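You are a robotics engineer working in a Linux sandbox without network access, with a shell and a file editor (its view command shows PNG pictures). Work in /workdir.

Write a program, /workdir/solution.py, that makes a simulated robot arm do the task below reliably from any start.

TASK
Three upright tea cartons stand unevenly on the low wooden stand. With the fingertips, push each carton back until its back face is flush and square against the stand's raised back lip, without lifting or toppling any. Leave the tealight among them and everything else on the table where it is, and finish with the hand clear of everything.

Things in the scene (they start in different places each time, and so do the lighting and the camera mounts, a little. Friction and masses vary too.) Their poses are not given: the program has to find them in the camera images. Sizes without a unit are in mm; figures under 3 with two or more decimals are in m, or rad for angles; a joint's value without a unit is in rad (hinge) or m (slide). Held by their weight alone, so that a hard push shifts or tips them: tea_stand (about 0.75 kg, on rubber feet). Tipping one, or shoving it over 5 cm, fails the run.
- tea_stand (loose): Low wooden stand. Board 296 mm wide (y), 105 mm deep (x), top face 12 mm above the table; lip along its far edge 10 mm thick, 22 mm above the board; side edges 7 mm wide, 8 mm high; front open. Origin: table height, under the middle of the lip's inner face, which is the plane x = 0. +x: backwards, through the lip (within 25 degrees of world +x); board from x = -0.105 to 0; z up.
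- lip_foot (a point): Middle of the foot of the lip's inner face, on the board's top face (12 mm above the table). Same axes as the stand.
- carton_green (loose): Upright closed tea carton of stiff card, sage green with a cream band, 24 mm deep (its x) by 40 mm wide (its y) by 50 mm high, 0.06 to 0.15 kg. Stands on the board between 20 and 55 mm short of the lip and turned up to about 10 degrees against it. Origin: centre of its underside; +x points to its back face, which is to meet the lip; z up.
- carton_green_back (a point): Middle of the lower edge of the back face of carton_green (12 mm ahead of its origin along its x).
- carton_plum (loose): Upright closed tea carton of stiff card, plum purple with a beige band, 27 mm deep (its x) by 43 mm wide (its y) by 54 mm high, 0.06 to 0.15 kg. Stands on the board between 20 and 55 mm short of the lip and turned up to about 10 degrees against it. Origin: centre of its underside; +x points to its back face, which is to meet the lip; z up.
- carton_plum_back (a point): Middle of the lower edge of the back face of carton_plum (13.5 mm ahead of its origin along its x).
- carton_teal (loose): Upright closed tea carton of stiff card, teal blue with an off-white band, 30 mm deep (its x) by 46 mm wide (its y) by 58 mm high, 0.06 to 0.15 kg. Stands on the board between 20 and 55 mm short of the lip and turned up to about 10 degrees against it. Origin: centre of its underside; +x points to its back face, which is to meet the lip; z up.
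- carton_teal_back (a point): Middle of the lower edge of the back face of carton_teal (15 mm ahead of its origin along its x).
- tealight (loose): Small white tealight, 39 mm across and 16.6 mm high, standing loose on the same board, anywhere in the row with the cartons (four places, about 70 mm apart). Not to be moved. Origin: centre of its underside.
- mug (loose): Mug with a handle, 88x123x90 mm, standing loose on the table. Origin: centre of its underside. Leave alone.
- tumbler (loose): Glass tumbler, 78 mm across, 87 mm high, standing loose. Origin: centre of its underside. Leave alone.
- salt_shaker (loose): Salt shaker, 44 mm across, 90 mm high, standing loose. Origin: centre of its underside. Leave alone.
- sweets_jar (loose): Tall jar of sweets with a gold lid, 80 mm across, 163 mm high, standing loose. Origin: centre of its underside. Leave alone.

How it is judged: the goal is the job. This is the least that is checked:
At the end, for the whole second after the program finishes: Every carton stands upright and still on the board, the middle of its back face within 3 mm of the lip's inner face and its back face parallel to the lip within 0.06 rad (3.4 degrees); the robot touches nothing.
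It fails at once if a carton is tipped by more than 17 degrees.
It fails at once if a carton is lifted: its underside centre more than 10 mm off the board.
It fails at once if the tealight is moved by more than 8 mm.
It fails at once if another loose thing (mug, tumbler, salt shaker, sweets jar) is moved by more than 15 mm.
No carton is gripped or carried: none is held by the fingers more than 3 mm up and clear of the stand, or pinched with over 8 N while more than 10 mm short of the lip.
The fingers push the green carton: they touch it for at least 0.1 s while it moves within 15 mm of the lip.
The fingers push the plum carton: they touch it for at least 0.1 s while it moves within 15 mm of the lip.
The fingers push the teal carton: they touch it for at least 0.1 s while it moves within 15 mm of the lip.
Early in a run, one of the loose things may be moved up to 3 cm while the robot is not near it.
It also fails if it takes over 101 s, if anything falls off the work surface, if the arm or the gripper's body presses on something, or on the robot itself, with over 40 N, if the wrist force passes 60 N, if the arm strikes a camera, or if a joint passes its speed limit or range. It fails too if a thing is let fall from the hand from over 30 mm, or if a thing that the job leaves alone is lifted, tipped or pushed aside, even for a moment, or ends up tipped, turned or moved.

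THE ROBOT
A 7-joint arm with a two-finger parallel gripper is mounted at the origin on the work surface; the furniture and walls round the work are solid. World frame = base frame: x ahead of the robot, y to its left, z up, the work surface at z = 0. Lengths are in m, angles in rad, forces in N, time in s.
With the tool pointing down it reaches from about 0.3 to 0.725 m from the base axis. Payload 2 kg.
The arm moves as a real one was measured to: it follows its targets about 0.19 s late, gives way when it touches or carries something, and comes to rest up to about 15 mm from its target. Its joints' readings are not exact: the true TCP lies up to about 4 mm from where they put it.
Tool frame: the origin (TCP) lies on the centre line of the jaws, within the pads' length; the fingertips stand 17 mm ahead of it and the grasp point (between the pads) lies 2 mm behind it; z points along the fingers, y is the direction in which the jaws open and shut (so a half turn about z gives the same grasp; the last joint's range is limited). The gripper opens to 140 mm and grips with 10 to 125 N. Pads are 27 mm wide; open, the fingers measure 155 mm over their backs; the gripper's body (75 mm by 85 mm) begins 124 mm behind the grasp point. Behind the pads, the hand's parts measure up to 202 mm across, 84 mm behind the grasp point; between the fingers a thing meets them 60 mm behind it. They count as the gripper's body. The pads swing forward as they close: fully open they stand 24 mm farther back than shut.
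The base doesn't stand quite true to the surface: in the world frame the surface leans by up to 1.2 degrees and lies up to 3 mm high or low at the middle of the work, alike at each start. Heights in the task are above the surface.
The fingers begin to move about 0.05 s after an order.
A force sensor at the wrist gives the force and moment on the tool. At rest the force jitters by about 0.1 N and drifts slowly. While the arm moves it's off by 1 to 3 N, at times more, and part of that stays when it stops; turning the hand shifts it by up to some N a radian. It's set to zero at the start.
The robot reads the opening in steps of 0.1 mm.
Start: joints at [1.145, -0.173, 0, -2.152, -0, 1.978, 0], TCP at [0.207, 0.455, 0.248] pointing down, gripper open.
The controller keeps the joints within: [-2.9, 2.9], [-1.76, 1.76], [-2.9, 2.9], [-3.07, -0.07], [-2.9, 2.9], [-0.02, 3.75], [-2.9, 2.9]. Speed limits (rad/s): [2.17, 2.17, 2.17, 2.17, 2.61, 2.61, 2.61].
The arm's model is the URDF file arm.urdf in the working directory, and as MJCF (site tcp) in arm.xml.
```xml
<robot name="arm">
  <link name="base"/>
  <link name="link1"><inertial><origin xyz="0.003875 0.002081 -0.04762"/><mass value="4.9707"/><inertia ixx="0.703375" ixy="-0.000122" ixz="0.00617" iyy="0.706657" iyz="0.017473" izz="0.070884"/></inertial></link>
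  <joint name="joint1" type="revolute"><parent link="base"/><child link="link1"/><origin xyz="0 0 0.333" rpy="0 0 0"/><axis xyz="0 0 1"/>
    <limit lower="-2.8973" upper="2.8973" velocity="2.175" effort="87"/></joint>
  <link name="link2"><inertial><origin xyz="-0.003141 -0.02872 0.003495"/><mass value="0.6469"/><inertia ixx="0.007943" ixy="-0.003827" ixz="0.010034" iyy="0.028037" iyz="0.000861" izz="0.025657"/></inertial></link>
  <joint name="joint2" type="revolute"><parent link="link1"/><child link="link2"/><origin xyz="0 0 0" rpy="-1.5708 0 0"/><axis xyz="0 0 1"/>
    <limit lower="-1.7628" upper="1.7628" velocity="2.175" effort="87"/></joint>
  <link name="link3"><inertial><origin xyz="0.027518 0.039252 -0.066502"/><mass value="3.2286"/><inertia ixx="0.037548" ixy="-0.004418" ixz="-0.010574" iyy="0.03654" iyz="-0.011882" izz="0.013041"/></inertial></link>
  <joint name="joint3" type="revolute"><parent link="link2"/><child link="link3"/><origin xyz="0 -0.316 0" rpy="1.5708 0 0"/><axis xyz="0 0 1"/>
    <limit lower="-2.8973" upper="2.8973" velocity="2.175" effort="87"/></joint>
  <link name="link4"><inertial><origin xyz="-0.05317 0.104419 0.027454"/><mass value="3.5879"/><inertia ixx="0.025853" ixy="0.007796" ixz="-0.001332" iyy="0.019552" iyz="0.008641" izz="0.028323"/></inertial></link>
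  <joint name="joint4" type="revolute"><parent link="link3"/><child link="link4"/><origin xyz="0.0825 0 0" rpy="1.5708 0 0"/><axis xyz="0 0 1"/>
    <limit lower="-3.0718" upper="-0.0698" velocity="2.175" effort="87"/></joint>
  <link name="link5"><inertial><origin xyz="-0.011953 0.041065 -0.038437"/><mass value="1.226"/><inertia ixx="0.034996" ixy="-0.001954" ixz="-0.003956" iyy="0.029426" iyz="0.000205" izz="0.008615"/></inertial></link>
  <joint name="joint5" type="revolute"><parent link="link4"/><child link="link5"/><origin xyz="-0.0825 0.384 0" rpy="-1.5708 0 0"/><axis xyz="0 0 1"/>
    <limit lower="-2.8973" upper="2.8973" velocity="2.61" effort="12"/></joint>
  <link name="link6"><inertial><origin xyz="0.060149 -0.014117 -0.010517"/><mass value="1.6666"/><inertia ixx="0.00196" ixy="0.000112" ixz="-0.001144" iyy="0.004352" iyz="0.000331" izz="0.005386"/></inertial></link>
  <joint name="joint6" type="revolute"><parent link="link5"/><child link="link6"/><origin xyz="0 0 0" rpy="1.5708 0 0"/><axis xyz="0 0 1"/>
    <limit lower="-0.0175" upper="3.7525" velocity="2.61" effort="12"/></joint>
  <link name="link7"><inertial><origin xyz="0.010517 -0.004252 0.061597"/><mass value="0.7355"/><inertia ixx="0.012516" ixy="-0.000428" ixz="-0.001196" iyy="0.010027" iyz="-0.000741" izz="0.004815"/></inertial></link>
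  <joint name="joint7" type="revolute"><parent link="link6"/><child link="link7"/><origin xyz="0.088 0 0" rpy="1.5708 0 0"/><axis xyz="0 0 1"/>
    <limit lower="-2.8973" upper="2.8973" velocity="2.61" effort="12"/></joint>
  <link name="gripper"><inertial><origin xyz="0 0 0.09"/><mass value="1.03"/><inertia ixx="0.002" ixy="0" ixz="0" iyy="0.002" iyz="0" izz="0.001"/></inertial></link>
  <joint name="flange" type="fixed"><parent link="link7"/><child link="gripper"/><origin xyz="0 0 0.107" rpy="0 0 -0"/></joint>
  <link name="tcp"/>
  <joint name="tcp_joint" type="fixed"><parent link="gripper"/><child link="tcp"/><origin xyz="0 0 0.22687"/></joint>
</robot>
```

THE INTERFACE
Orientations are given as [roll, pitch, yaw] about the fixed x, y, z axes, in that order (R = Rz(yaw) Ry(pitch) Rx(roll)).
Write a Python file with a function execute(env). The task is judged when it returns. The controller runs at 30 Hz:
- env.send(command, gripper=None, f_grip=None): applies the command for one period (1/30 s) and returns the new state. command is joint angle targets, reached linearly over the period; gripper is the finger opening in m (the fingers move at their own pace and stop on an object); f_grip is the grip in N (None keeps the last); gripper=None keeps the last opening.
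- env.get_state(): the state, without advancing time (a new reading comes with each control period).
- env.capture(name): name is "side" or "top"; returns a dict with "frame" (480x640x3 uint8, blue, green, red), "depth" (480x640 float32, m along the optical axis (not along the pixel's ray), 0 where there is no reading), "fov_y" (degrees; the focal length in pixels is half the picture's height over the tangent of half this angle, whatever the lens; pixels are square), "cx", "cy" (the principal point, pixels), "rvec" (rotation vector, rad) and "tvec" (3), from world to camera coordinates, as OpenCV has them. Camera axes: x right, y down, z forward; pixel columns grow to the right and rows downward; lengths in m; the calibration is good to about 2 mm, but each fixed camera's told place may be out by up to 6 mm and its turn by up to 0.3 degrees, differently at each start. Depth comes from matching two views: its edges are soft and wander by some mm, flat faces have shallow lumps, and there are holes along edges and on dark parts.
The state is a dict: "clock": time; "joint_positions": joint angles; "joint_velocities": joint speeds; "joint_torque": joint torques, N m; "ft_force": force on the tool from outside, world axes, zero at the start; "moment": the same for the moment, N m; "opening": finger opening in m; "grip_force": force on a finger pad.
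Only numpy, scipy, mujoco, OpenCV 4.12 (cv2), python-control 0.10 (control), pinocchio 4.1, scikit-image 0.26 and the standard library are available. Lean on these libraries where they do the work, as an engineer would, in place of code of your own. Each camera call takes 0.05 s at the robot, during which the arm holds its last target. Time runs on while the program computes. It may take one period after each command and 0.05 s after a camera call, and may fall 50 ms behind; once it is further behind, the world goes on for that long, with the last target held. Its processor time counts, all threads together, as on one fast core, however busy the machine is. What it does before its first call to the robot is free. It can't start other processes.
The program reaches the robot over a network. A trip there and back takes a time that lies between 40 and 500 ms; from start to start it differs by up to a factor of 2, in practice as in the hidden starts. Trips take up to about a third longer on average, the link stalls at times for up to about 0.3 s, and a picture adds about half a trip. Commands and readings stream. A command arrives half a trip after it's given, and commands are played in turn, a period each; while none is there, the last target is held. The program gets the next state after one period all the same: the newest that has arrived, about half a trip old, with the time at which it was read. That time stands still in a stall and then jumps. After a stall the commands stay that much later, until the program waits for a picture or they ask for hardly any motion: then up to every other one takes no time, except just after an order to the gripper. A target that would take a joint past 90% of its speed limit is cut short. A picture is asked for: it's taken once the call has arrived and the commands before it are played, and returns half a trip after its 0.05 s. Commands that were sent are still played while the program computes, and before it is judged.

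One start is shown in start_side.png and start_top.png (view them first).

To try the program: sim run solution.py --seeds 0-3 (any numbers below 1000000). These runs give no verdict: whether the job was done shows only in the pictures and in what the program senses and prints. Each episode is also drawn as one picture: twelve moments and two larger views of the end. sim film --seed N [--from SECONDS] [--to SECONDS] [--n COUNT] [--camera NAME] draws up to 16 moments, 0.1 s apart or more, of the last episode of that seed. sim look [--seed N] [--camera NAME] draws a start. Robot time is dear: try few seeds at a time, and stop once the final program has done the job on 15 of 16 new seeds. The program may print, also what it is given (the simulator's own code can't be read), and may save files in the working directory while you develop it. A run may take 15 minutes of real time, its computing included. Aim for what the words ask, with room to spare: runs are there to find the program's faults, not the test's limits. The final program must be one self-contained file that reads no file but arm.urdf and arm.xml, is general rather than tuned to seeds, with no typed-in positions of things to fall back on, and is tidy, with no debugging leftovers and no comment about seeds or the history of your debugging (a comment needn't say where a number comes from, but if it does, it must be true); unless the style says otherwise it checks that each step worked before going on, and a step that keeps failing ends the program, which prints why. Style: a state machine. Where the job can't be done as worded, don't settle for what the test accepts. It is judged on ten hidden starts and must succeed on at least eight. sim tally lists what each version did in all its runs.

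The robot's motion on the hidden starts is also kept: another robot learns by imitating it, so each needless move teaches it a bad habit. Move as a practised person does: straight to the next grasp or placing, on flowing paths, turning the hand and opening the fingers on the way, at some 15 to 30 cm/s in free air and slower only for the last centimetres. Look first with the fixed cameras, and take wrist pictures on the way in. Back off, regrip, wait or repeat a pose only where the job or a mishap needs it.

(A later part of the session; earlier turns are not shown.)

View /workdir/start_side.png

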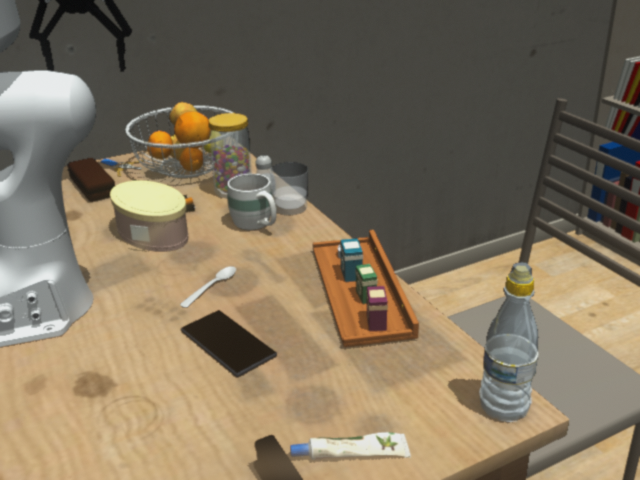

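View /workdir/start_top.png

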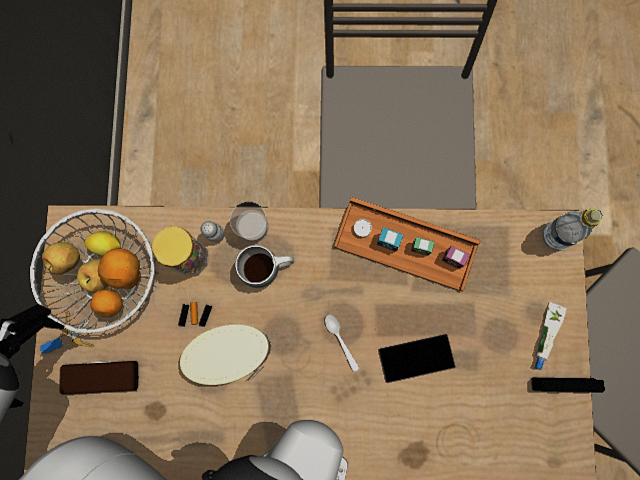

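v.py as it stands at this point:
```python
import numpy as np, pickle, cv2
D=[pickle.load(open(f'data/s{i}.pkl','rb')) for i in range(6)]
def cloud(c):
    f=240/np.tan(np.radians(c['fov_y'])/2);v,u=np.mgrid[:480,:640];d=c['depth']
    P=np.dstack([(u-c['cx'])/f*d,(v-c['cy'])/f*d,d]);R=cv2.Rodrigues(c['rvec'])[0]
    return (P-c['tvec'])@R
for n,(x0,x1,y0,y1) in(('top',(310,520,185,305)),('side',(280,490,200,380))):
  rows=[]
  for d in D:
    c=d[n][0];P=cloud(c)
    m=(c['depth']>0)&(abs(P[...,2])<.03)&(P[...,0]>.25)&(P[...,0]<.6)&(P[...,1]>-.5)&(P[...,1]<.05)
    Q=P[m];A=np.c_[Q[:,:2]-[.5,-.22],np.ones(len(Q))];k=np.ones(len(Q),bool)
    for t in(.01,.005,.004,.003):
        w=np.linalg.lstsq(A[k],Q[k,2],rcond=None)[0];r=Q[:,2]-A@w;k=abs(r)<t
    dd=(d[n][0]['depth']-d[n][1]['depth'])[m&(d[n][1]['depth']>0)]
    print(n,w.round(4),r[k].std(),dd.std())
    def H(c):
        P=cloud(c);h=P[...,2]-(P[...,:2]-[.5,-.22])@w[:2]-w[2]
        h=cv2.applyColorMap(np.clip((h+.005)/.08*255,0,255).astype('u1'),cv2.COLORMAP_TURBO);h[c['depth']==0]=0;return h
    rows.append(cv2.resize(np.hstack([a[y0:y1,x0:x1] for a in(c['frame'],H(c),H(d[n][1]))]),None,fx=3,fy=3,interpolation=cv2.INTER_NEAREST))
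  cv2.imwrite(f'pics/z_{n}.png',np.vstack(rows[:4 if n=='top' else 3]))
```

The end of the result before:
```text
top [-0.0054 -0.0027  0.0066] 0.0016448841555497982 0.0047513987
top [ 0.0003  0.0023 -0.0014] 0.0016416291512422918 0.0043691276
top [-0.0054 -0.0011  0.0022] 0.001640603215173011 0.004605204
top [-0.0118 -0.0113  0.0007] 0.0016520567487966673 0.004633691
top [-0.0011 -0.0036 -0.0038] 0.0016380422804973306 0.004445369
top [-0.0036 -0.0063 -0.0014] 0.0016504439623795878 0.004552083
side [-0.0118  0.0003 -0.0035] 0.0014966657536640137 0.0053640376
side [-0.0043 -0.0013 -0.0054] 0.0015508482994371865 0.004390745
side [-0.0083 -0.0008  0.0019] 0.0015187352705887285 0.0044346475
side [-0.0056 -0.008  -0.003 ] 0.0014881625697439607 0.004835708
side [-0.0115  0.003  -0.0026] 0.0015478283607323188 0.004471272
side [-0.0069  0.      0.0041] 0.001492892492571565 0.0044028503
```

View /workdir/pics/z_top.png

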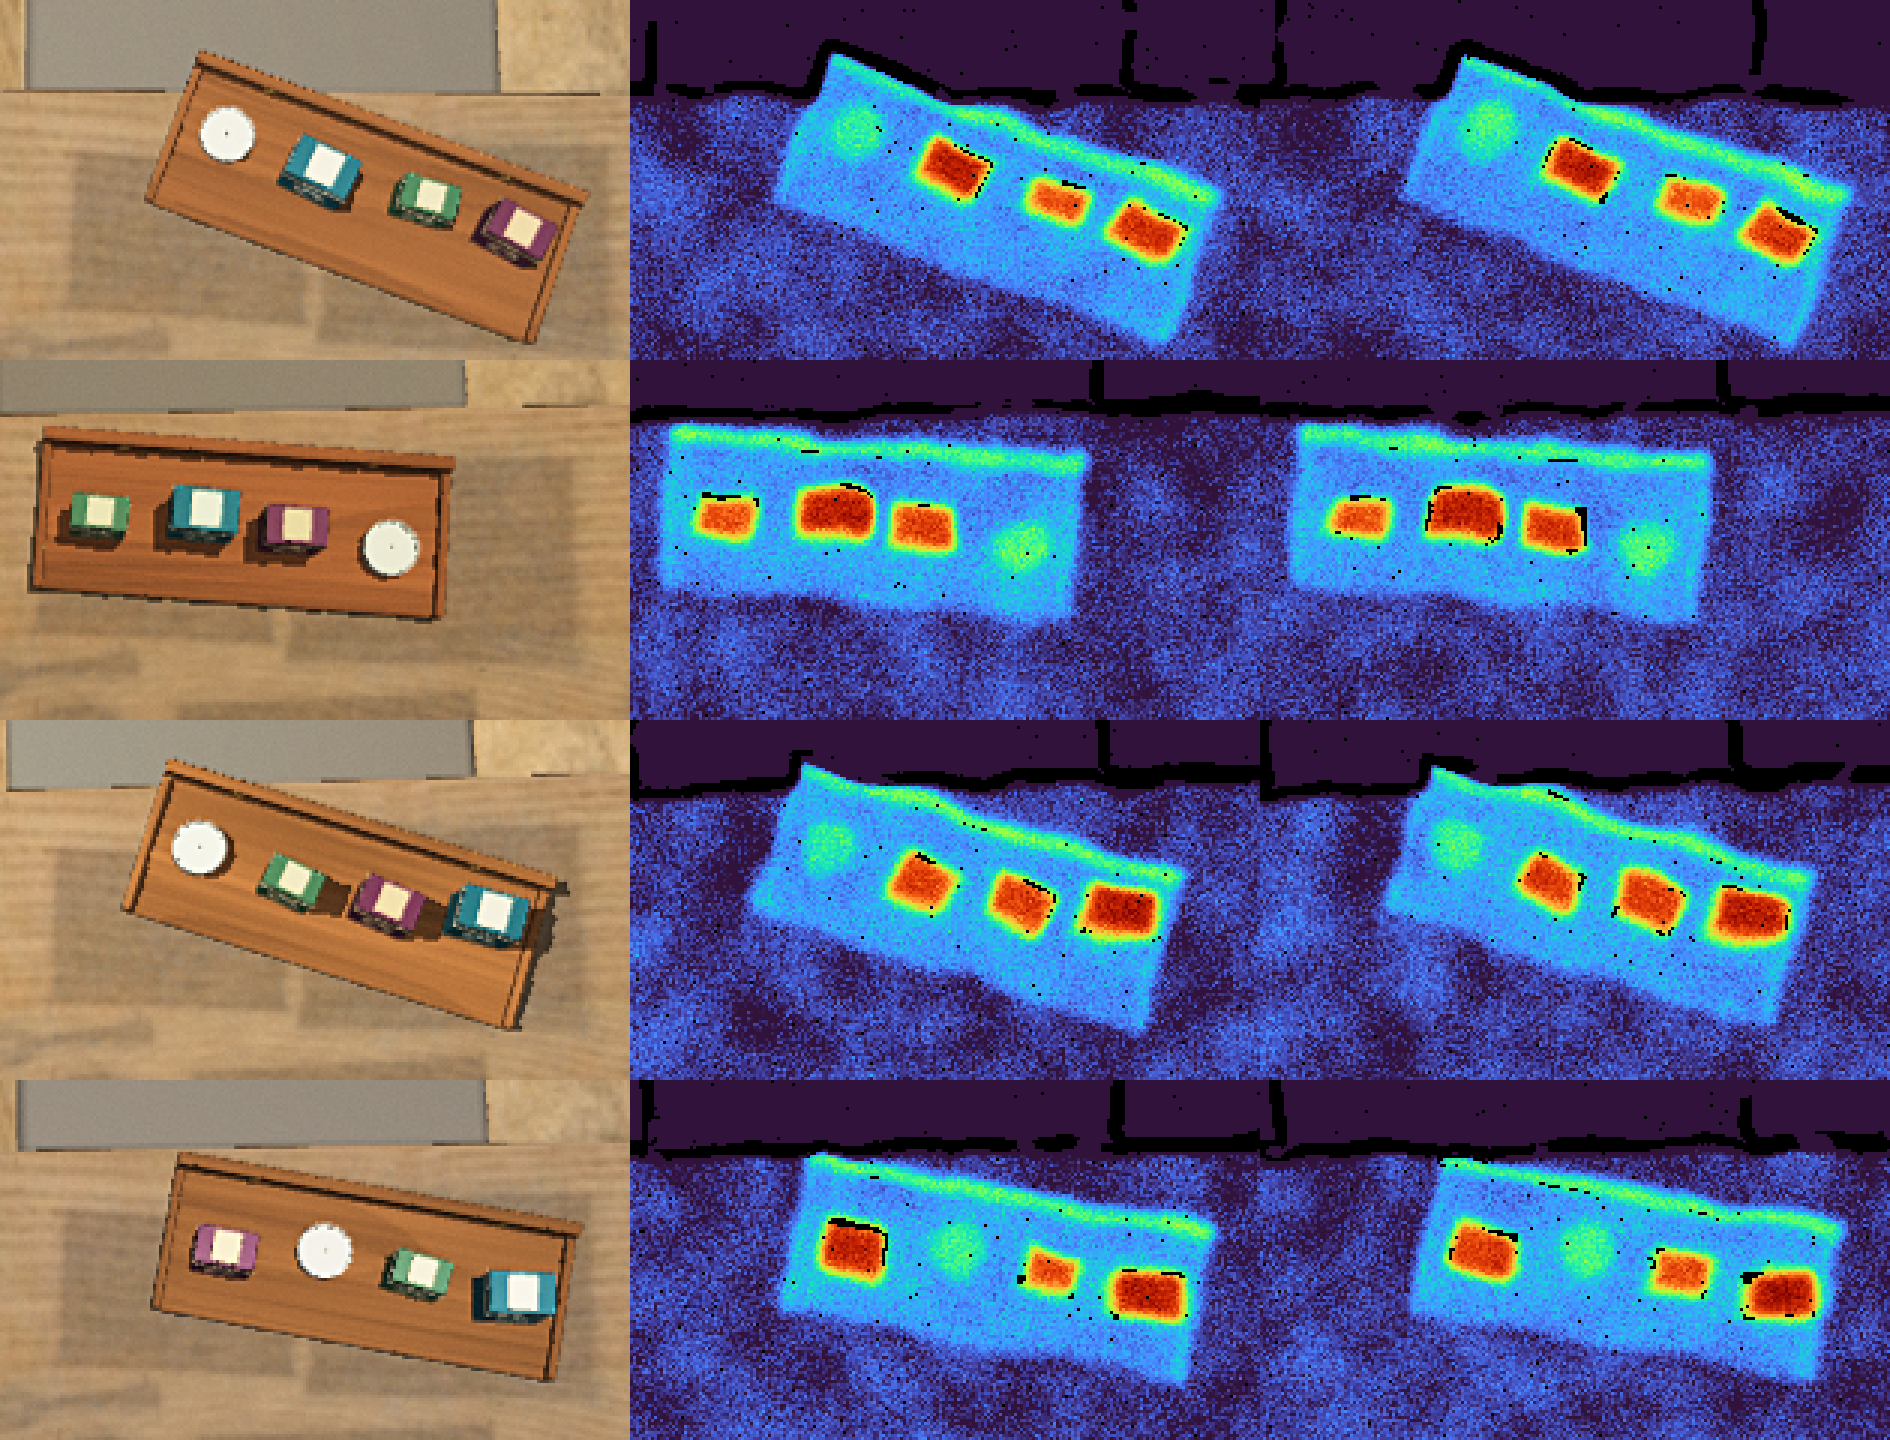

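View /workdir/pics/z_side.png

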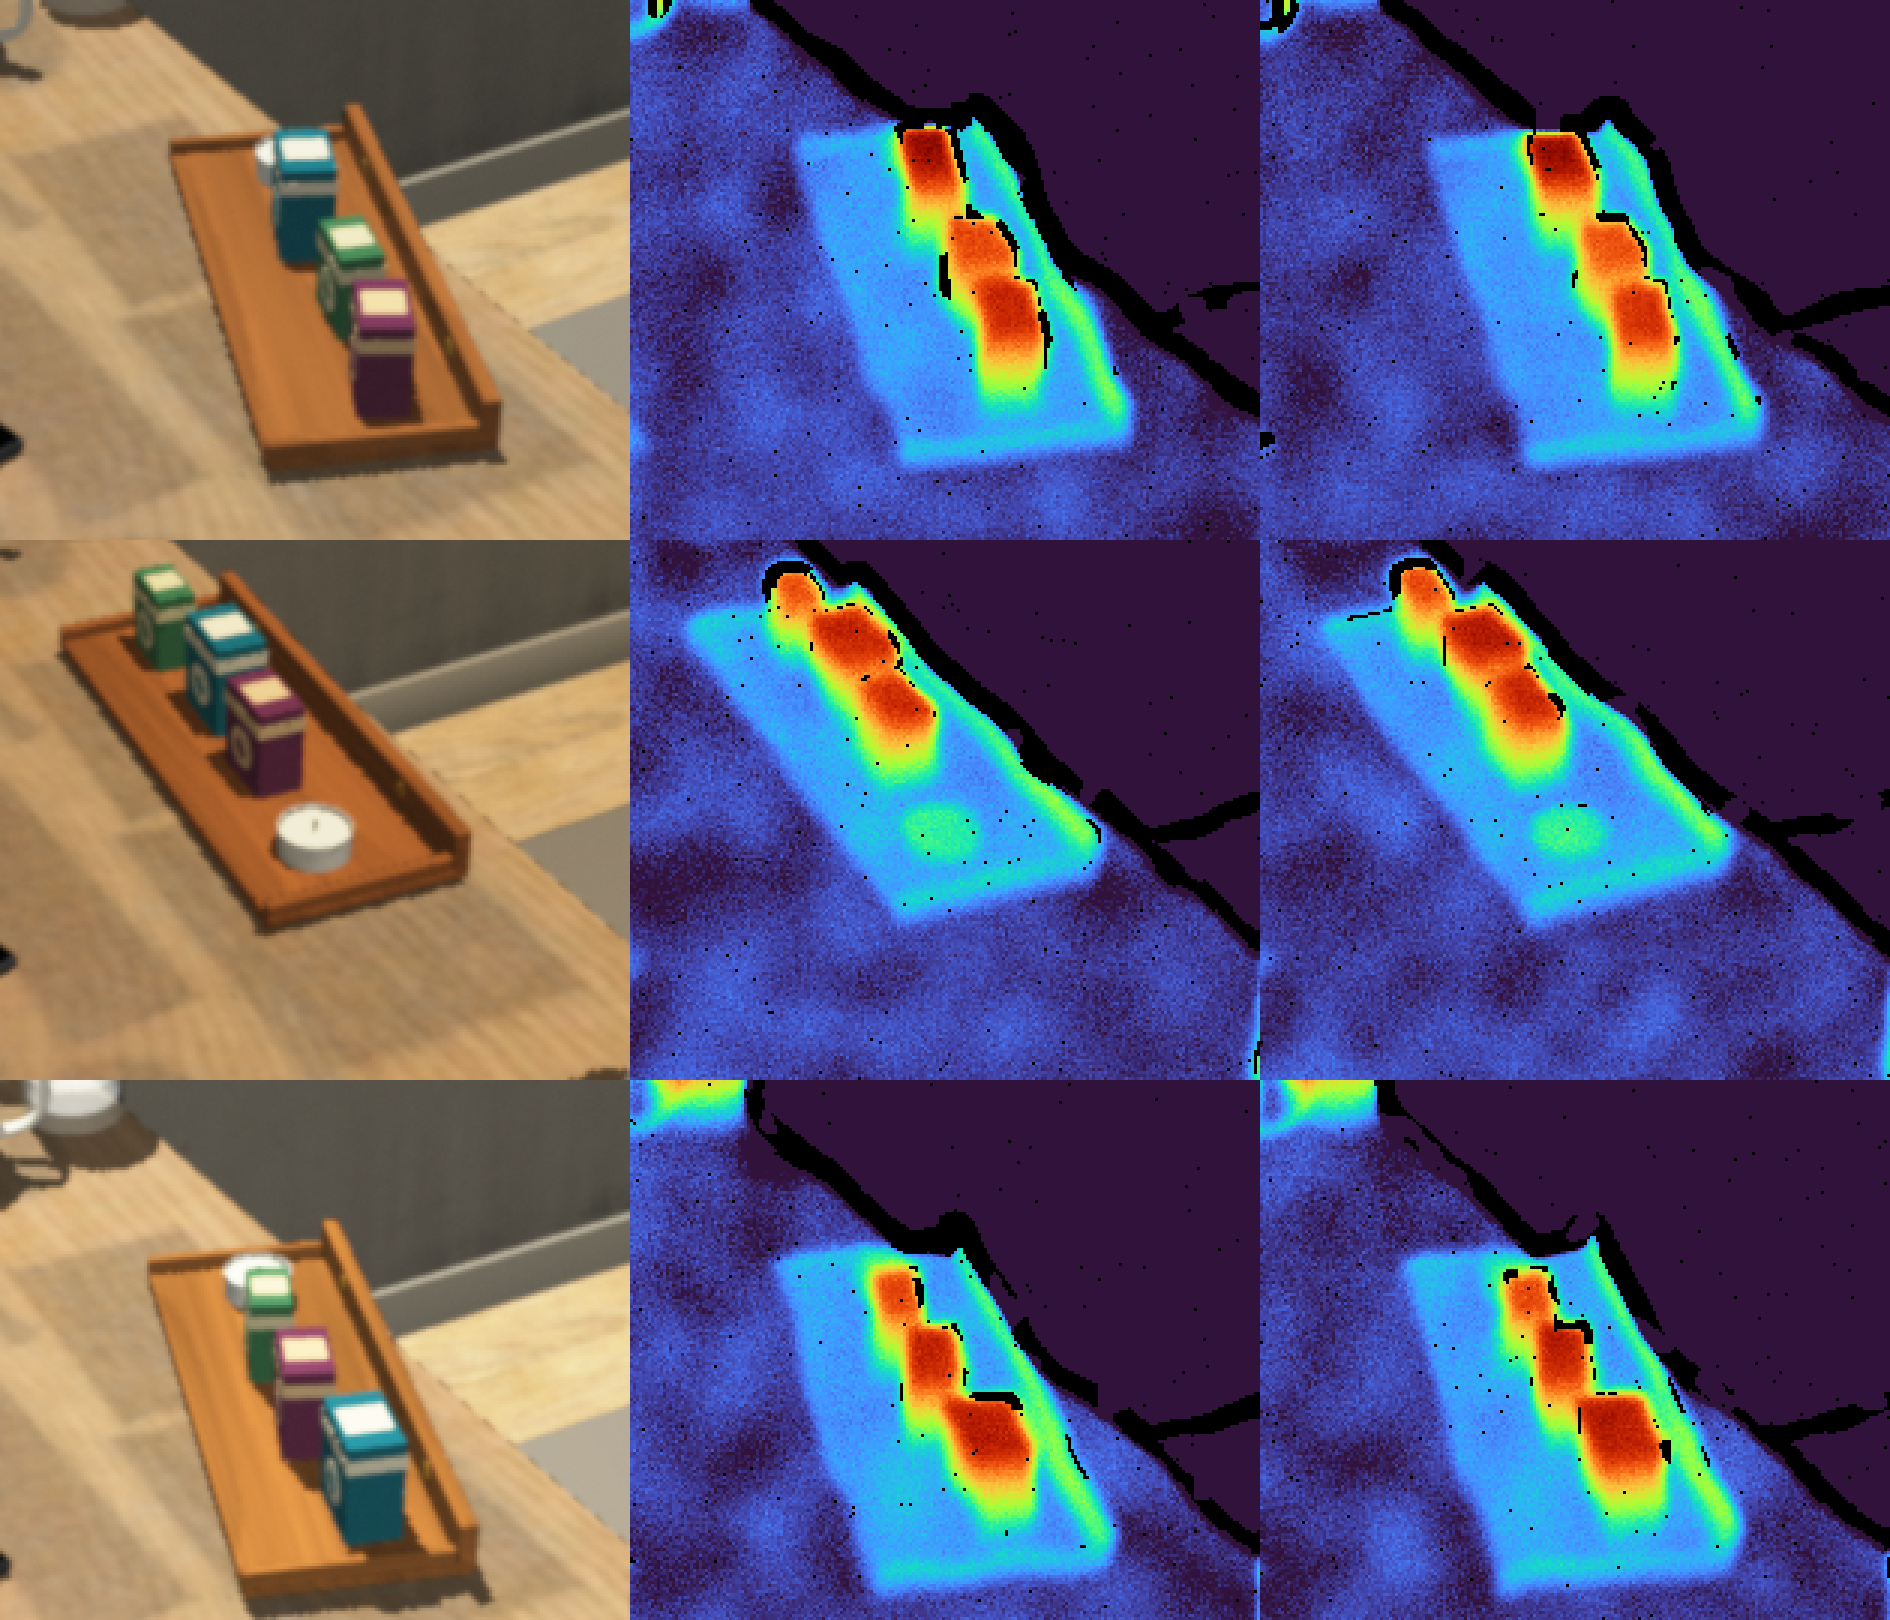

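```bash
cd /workdir; cat > exp1.py <<'E'
import numpy as np, pickle, mujoco
from scipy.spatial.transform import Rotation as Ro
M=mujoco.MjModel.from_xml_path('arm.xml');Dt=mujoco.MjData(M)
def fk(q):
    Dt.qpos[:]=q;mujoco.mj_kinematics(M,Dt);mujoco.mj_comPos(M,Dt)
    J=np.zeros((6,7));mujoco.mj_jacSite(M,Dt,J[:3],J[3:],0)
    return Dt.site_xpos[0].copy(),Dt.site_xmat[0].reshape(3,3).copy(),J
def ik(p,R,q):
    q=q.copy()
    for i in range(4):
        a,B,J=fk(q);e=np.r_[p-a,Ro.from_matrix(R@B.T).as_rotvec()]
        Ji=np.linalg.pinv(J);n=np.zeros(7);n[2]=-q[2]*.5
        q+=Ji@e+(n-Ji@J@n)*(i<2)
    return q
def ori(yaw,t): return Ro.from_euler('xyz',[np.pi,-np.radians(t),yaw]).as_matrix()
def execute(env):
    s=env.get_state();q=s['joint_positions'].copy();log=[];pics=[]
    cur=np.r_[fk(q)[0],1.145,0]
    def go(t,T):
        nonlocal q,cur
        t=np.array(t,float);n=int(T*30)
        for i in range(1,n+1):
            u=i/n;u=u**3*(10-15*u+6*u*u);x=cur+(t-cur)*u
            q=ik(x[:3],ori(*x[3:]),q);s=env.send(q,gripper=.012);log.append((q.copy(),s))
        cur=t
    def pic(): pics.append((env.capture('top'),env.capture('side'),env.get_state()))
    pic()
    go([.38,-.08,.2,-.35,22],3);go([.42,-.2,.06,-.35,22],1.5);go(cur,1);pic()
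    go([.45,-.21,.06,-.35,22],2);go(cur,1);pic()
    go([.42,-.2,.06,-.35,22],2);go(cur,.7)
    go([.42,-.2,.045,-.35,22],1.5);go(cur,.7)
    go([.42,-.2,.06,-.35,22],1.5);go(cur,.7)
    go([.42,-.3,.06,-.35,22],1.5);go(cur,.7);pic()
    go([.48,-.12,.06,-.35,27],1.5);go(cur,.7);pic()
    pickle.dump((log,pics),open('data/exp1.pkl','wb'))
E
sim run exp1.py --seeds 0
cat > v.py <<'E'
import numpy as np, pickle, cv2
log,pics=pickle.load(open('data/exp1.pkl','rb'))
a=np.hstack([cv2.resize(p[0]['frame'][180:380,320:560],None,fx=2,fy=2,interpolation=cv2.INTER_CUBIC) for p in pics[1:]])
b=np.hstack([cv2.resize(p[1]['frame'][100:380,220:460],None,fx=2,fy=2,interpolation=cv2.INTER_CUBIC) for p in pics[1:]])
cv2.imwrite('pics/e.png',np.vstack([a,b]))
E
python v.py; python -c "import matplotlib;print(matplotlib.__version__)"
```

View /workdir/pics/e.png

```text
seed 0: ran (23.27 s)
  peaks (forces smoothed over 0.04 s; joint_speed as a share of its limit): {'wrist_N': 1.52, 'joint_speed': 0.86}
seed 0 drawn, picture: /workdir/pics/film_7_0.png
1 run
3.11.2
```

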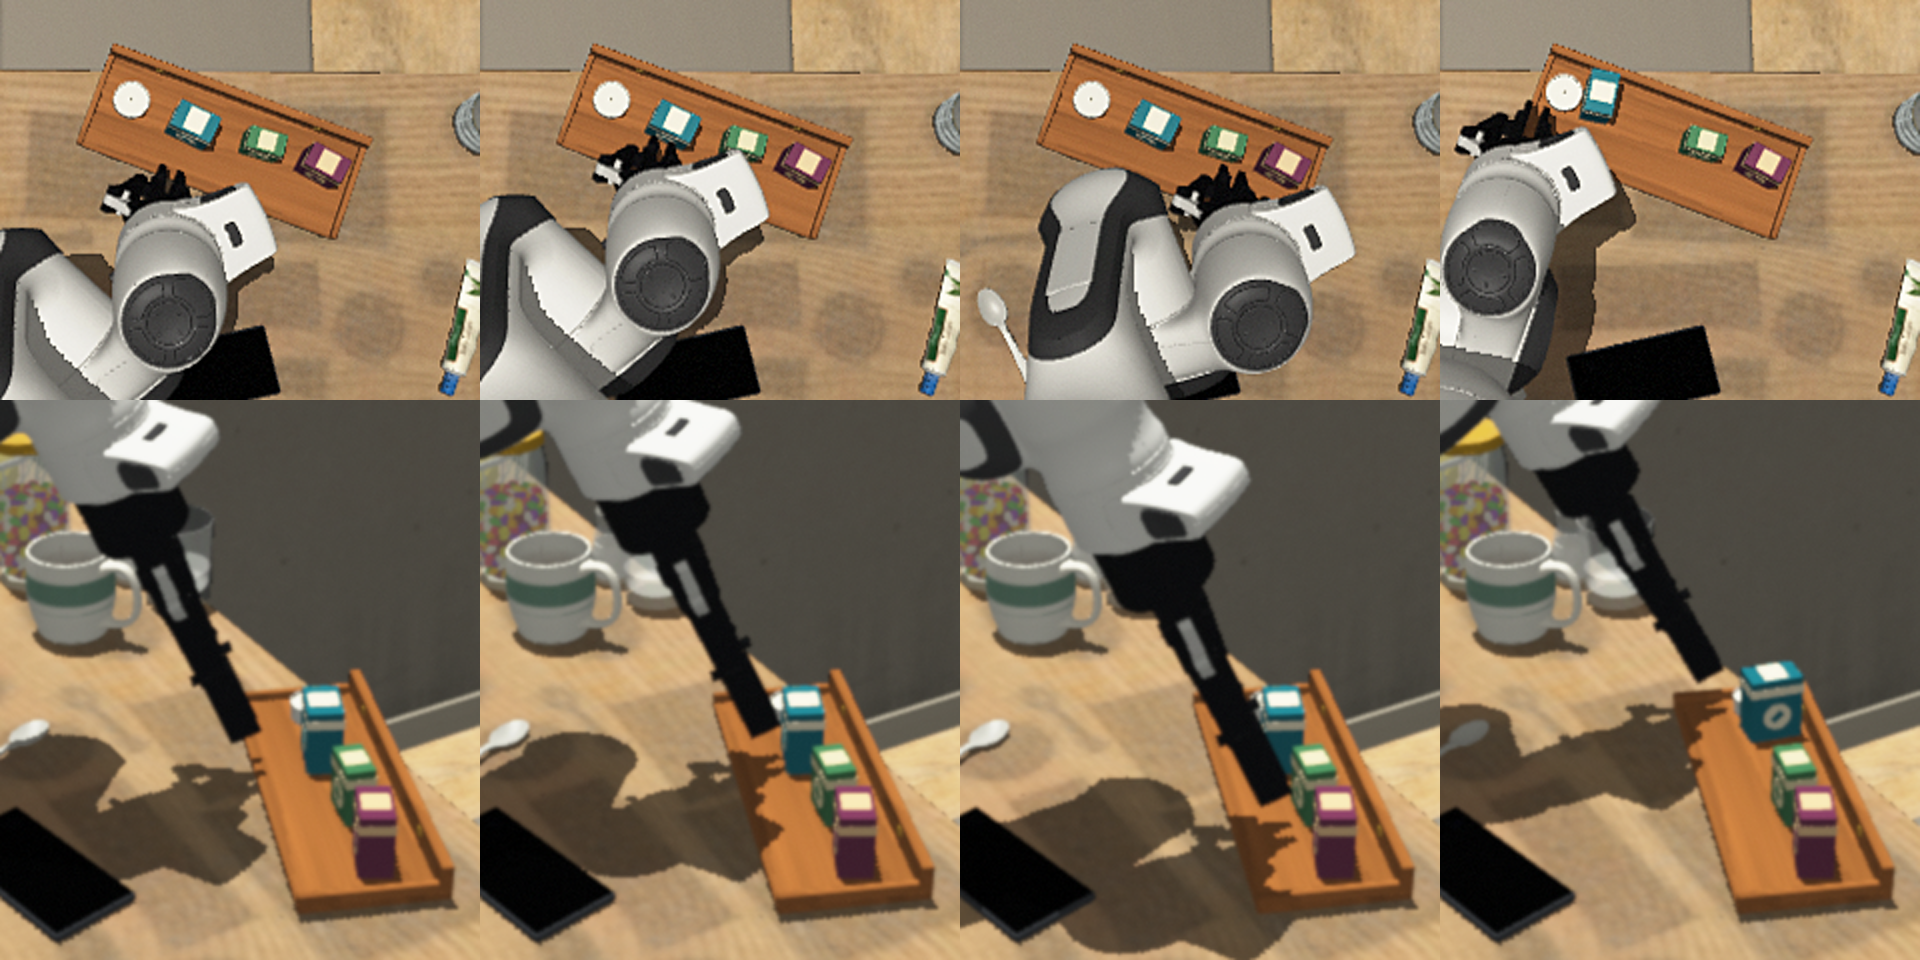

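```bash
cd /workdir; cat > v.py <<'E'
import numpy as np, pickle, cv2, matplotlib.pyplot as plt, mujoco
from exp1 import *
log,pics=pickle.load(open('data/exp1.pkl','rb'))
qc=np.array([l[0] for l in log]);g=lambda k:np.array([l[1][k] for l in log])
q=g('joint_positions');t=g('clock');F=g('ft_force');tau=g('joint_torque')
pc=np.array([fk(a)[0] for a in qc]);p=np.array([fk(a)[0] for a in q])
G=[]
for a in q:
    Dt.qpos[:]=a;mujoco.mj_forward(M,Dt);G.append(Dt.qfrc_bias.copy())
G=np.array(G)
fig,ax=plt.subplots(7,2,figsize=(19,16));n=np.arange(len(t))/30
for j in range(7): ax[j,0].plot(n[125:],qc[125:,j],n[125:],q[125:,j]);ax[j,0].grid()
for j in range(3): ax[j,1].plot(n[125:],pc[125:,j],n[125:],p[125:,j]);ax[j,1].grid()
ax[3,1].plot(n,F);ax[4,1].plot(n,t-n);ax[5,1].plot(n,tau-G);ax[5,1].legend(range(7));ax[6,1].plot(n,qc-q);ax[6,1].set_ylim(-.04,.04);ax[6,1].grid()
plt.tight_layout();plt.savefig('pics/p.png',dpi=100)
print(g('opening')[::10][:12])
E
python v.py
```

View /workdir/pics/p.png

```text
[0.140007 0.09266  0.012204 0.011978 0.011978 0.011978 0.011978 0.011978
 0.011978 0.011978 0.011978 0.011978]
```

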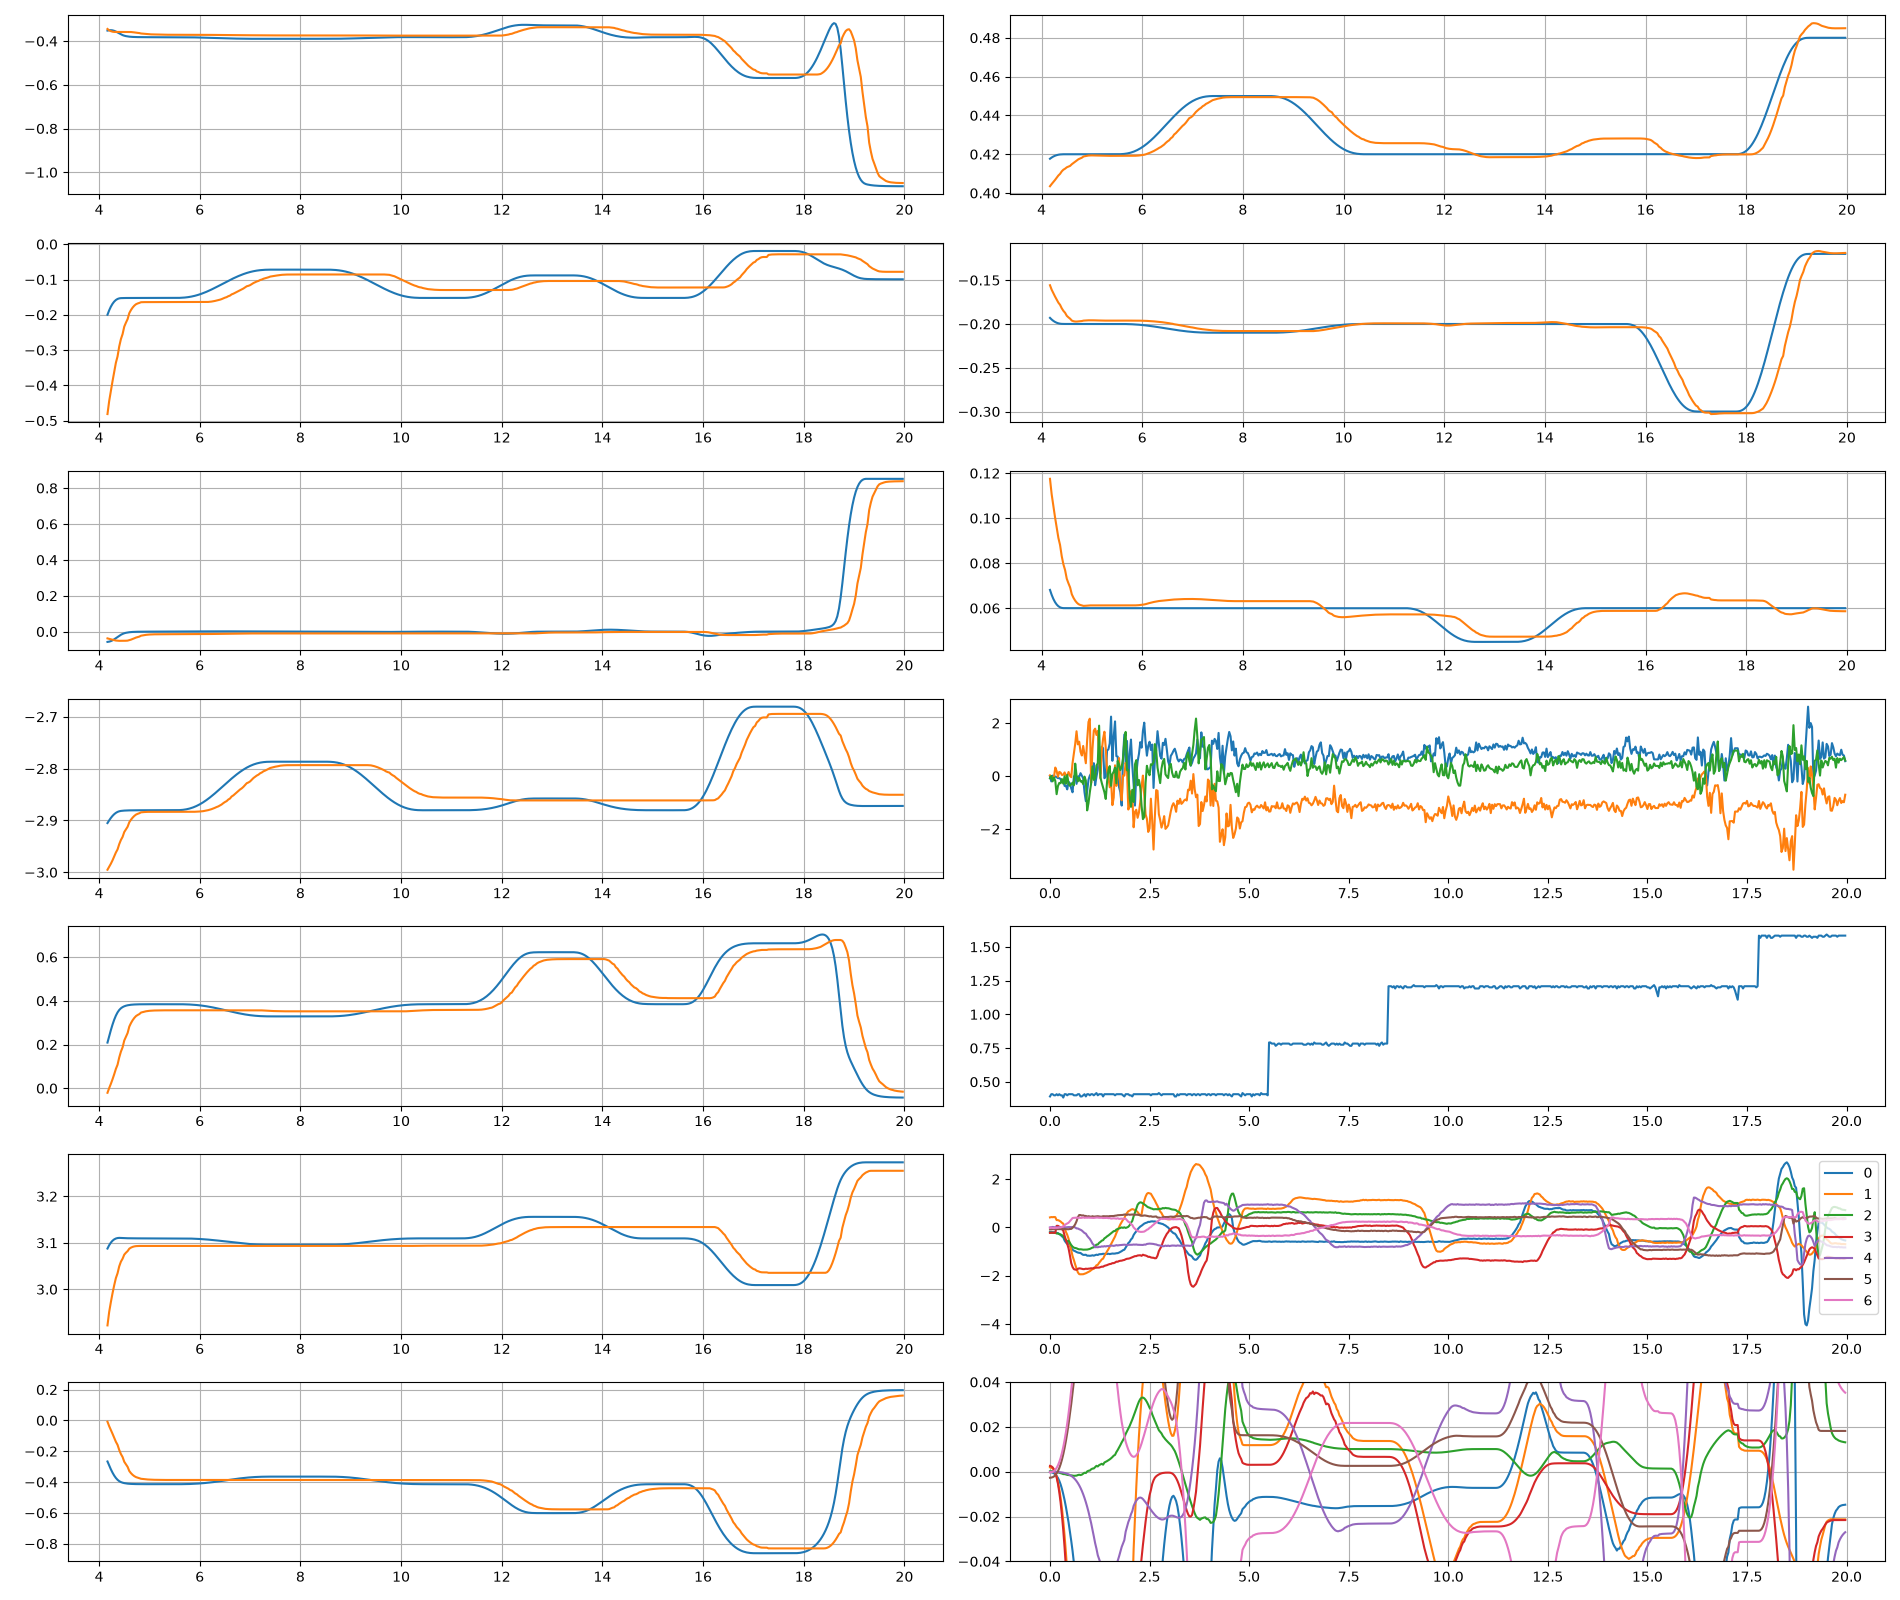

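```bash
cd /workdir; cat > ident.py <<'E'
import numpy as np, pickle, matplotlib.pyplot as plt, mujoco
from exp1 import *
np.set_printoptions(precision=3,suppress=True,linewidth=160)
log,pics=pickle.load(open('data/exp1.pkl','rb'))
qc=np.array([l[0] for l in log]);g=lambda k:np.array([l[1][k] for l in log])
q=g('joint_positions');t=g('clock');tau=g('joint_torque');v=g('joint_velocities')
G=[];Js=[]
for a in q:
    Js.append(fk(a)[2]);Dt.qpos[:]=a;mujoco.mj_forward(M,Dt);G.append(Dt.qfrc_bias.copy())
G=np.array(G);Js=np.array(Js);y=tau-G;n=np.arange(len(t))
from scipy.ndimage import median_filter
off=t-n/30;jit=(off-median_filter(off,31))*30
best=None
for d in np.arange(0,8,.25):
    e=np.array([np.interp(n+jit-d,n,qc[:,j]) for j in range(7)]).T-q
    cols=[]
    for x in(e,-v):
        for j in range(7): c=np.zeros_like(x);c[:,j]=x[:,j];cols.append(c)
        for s in(slice(0,3),slice(3,6)): cols.append(np.einsum('nij,nik,nk->nj',Js[:,s],Js[:,s],x))
    for j in range(7): c=np.zeros_like(x);c[:,j]=1;cols.append(c)
    A=np.stack([c[:530].ravel() for c in cols],1);w=np.linalg.lstsq(A,y[:530].ravel(),rcond=None)[0];r=(A@w-y[:530].ravel()).std()
    if best is None or r<best[0]: best=(r,d,w,A)
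r,d,w,A=best;print(r,d);print(w[:9]);print(w[9:18]);print(w[18:])
fig,ax=plt.subplots(7,2,figsize=(18,15));pr=(A@w).reshape(-1,7)
for j in range(7):
    ax[j,0].plot(y[:530,j]);ax[j,0].plot(pr[:,j]);ax[j,1].plot(v[140:530,j],y[140:530,j],'.-');ax[j,1].grid()
plt.tight_layout();plt.savefig('pics/p.png',dpi=90)
E
python ident.py
```

View /workdir/pics/p.png

```text
0.1840954900576682 4.5
[ 45.905  44.919  49.798  26.718  33.238  24.204  10.561 139.578   7.619]
[ 7.448  9.72   1.276  5.152  4.48   2.781  1.504 12.947  1.01 ]
[ 0.085  0.331  0.024 -0.227  0.042 -0.1   -0.035]
```

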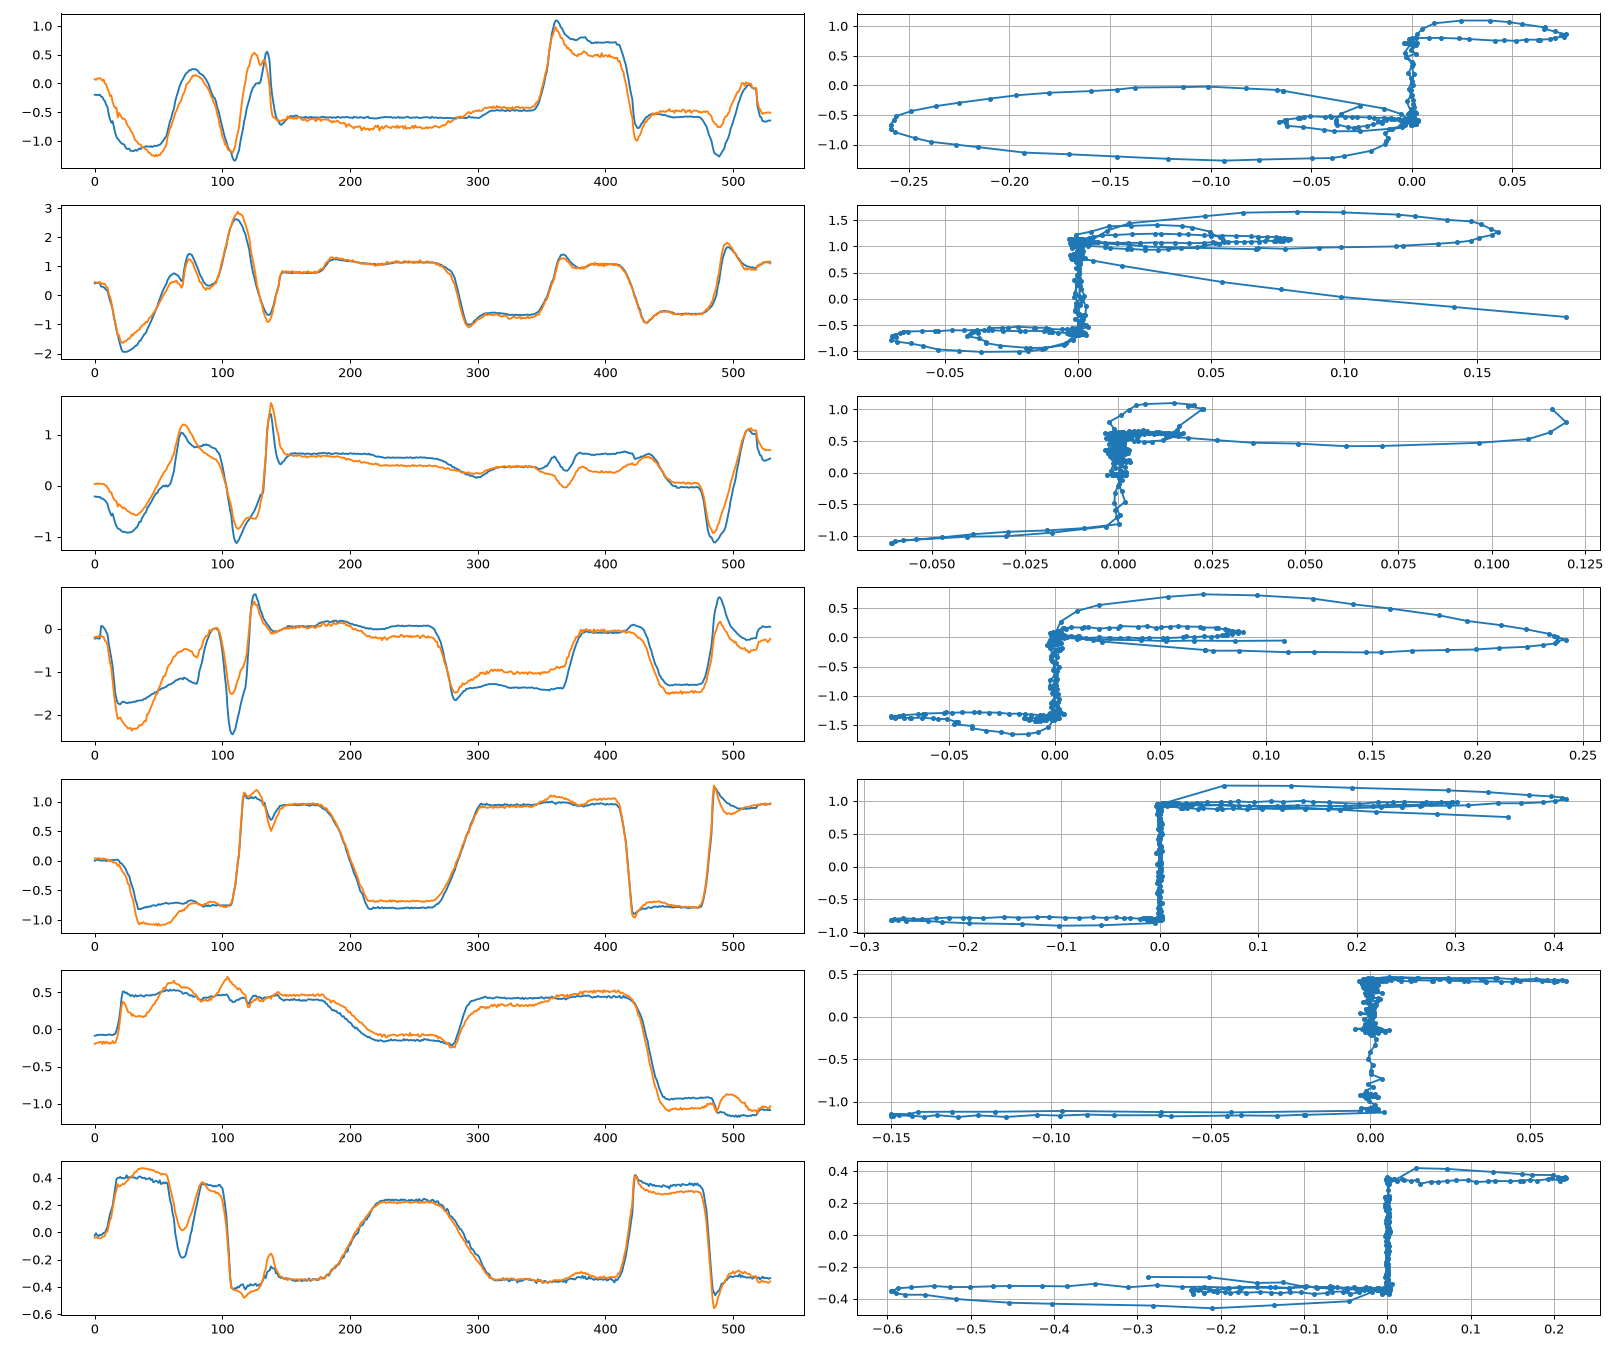

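```bash
cd /workdir; cat > ident.py <<'E'
import numpy as np, pickle, mujoco
from exp1 import *
np.set_printoptions(precision=3,suppress=True,linewidth=160)
log,pics=pickle.load(open('data/exp1.pkl','rb'))
qc=np.array([l[0] for l in log]);g=lambda k:np.array([l[1][k] for l in log])
q=g('joint_positions');t=g('clock');tau=g('joint_torque');v=g('joint_velocities')
from scipy.ndimage import median_filter
n=np.arange(len(t));off=t-n/30;jit=(off-median_filter(off,31))*30
for back in(0,.12,.22687,.33):
  G=[];Js=[]
  for a in q:
    p,R,J=fk(a);J[:3]+=np.cross(J[3:].T,-back*R[:,2]).T;Js.append(J);mujoco.mj_forward(M,Dt);G.append(Dt.qfrc_bias.copy())
  G=np.array(G);Js=np.array(Js);y=tau-G
  best=None
  for d in np.arange(0,8,.25):
    e=np.array([np.interp(n+jit-d,n,qc[:,j]) for j in range(7)]).T-q
    cols=[]
    for x in(e,-v):
        for j in range(7): c=np.zeros_like(x);c[:,j]=x[:,j];cols.append(c)
        for s in(slice(0,3),slice(3,6)): cols.append(np.einsum('nij,nik,nk->nj',Js[:,s],Js[:,s],x))
    for j in range(7): c=np.zeros_like(x);c[:,j]=1;cols.append(c)
    A=np.stack([c[140:510].ravel() for c in cols],1);b=y[140:510].ravel();w=np.linalg.lstsq(A,b,rcond=None)[0];r=(A@w-b).std()
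    if best is None or r<best[0]: best=(r,d,w,A)
  r,d,w,A=best;print(back,r,d);print(w[:9]);print(w[9:18]);print(w[18:])
E
python ident.py
```

```text
0 0.11171350092931302 4.5
[ 50.664  43.114  50.554  34.246  33.355  23.484  11.785 150.629   3.373]
[ 8.025  8.377  4.745  7.293  4.396 -1.43   1.641  6.804  0.306]
[ 0.19   0.332  0.116 -0.157  0.003 -0.095 -0.02 ]
0.12 0.07257716453187826 4.75
[ 45.006  38.151  51.72   26.189  33.926  24.731  11.171 281.653   7.586]
[ 6.693  8.053  5.696  5.56   4.177 -0.271  1.477 22.39   0.688]
[ 0.181  0.277  0.144 -0.074 -0.016 -0.077 -0.023]
0.22687 0.02259146956897904 5.0
[ 39.312  30.05   50.572  24.606  34.776  25.272  10.001 397.648  14.661]
[ 5.617  7.391  6.327  5.567  3.931  1.967  1.249 35.897  1.517]
[ 0.13   0.277  0.152 -0.005 -0.032 -0.102 -0.029]
0.33 0.07148980806615804 5.0
[ 41.586  27.167  44.944  36.014  34.877  24.059   9.736 338.723  16.594]
[ 6.312  7.301  5.494  8.119  3.931  4.141  1.217 28.069  1.171]
[ 0.078  0.368  0.136 -0.046 -0.02  -0.161 -0.031]
```

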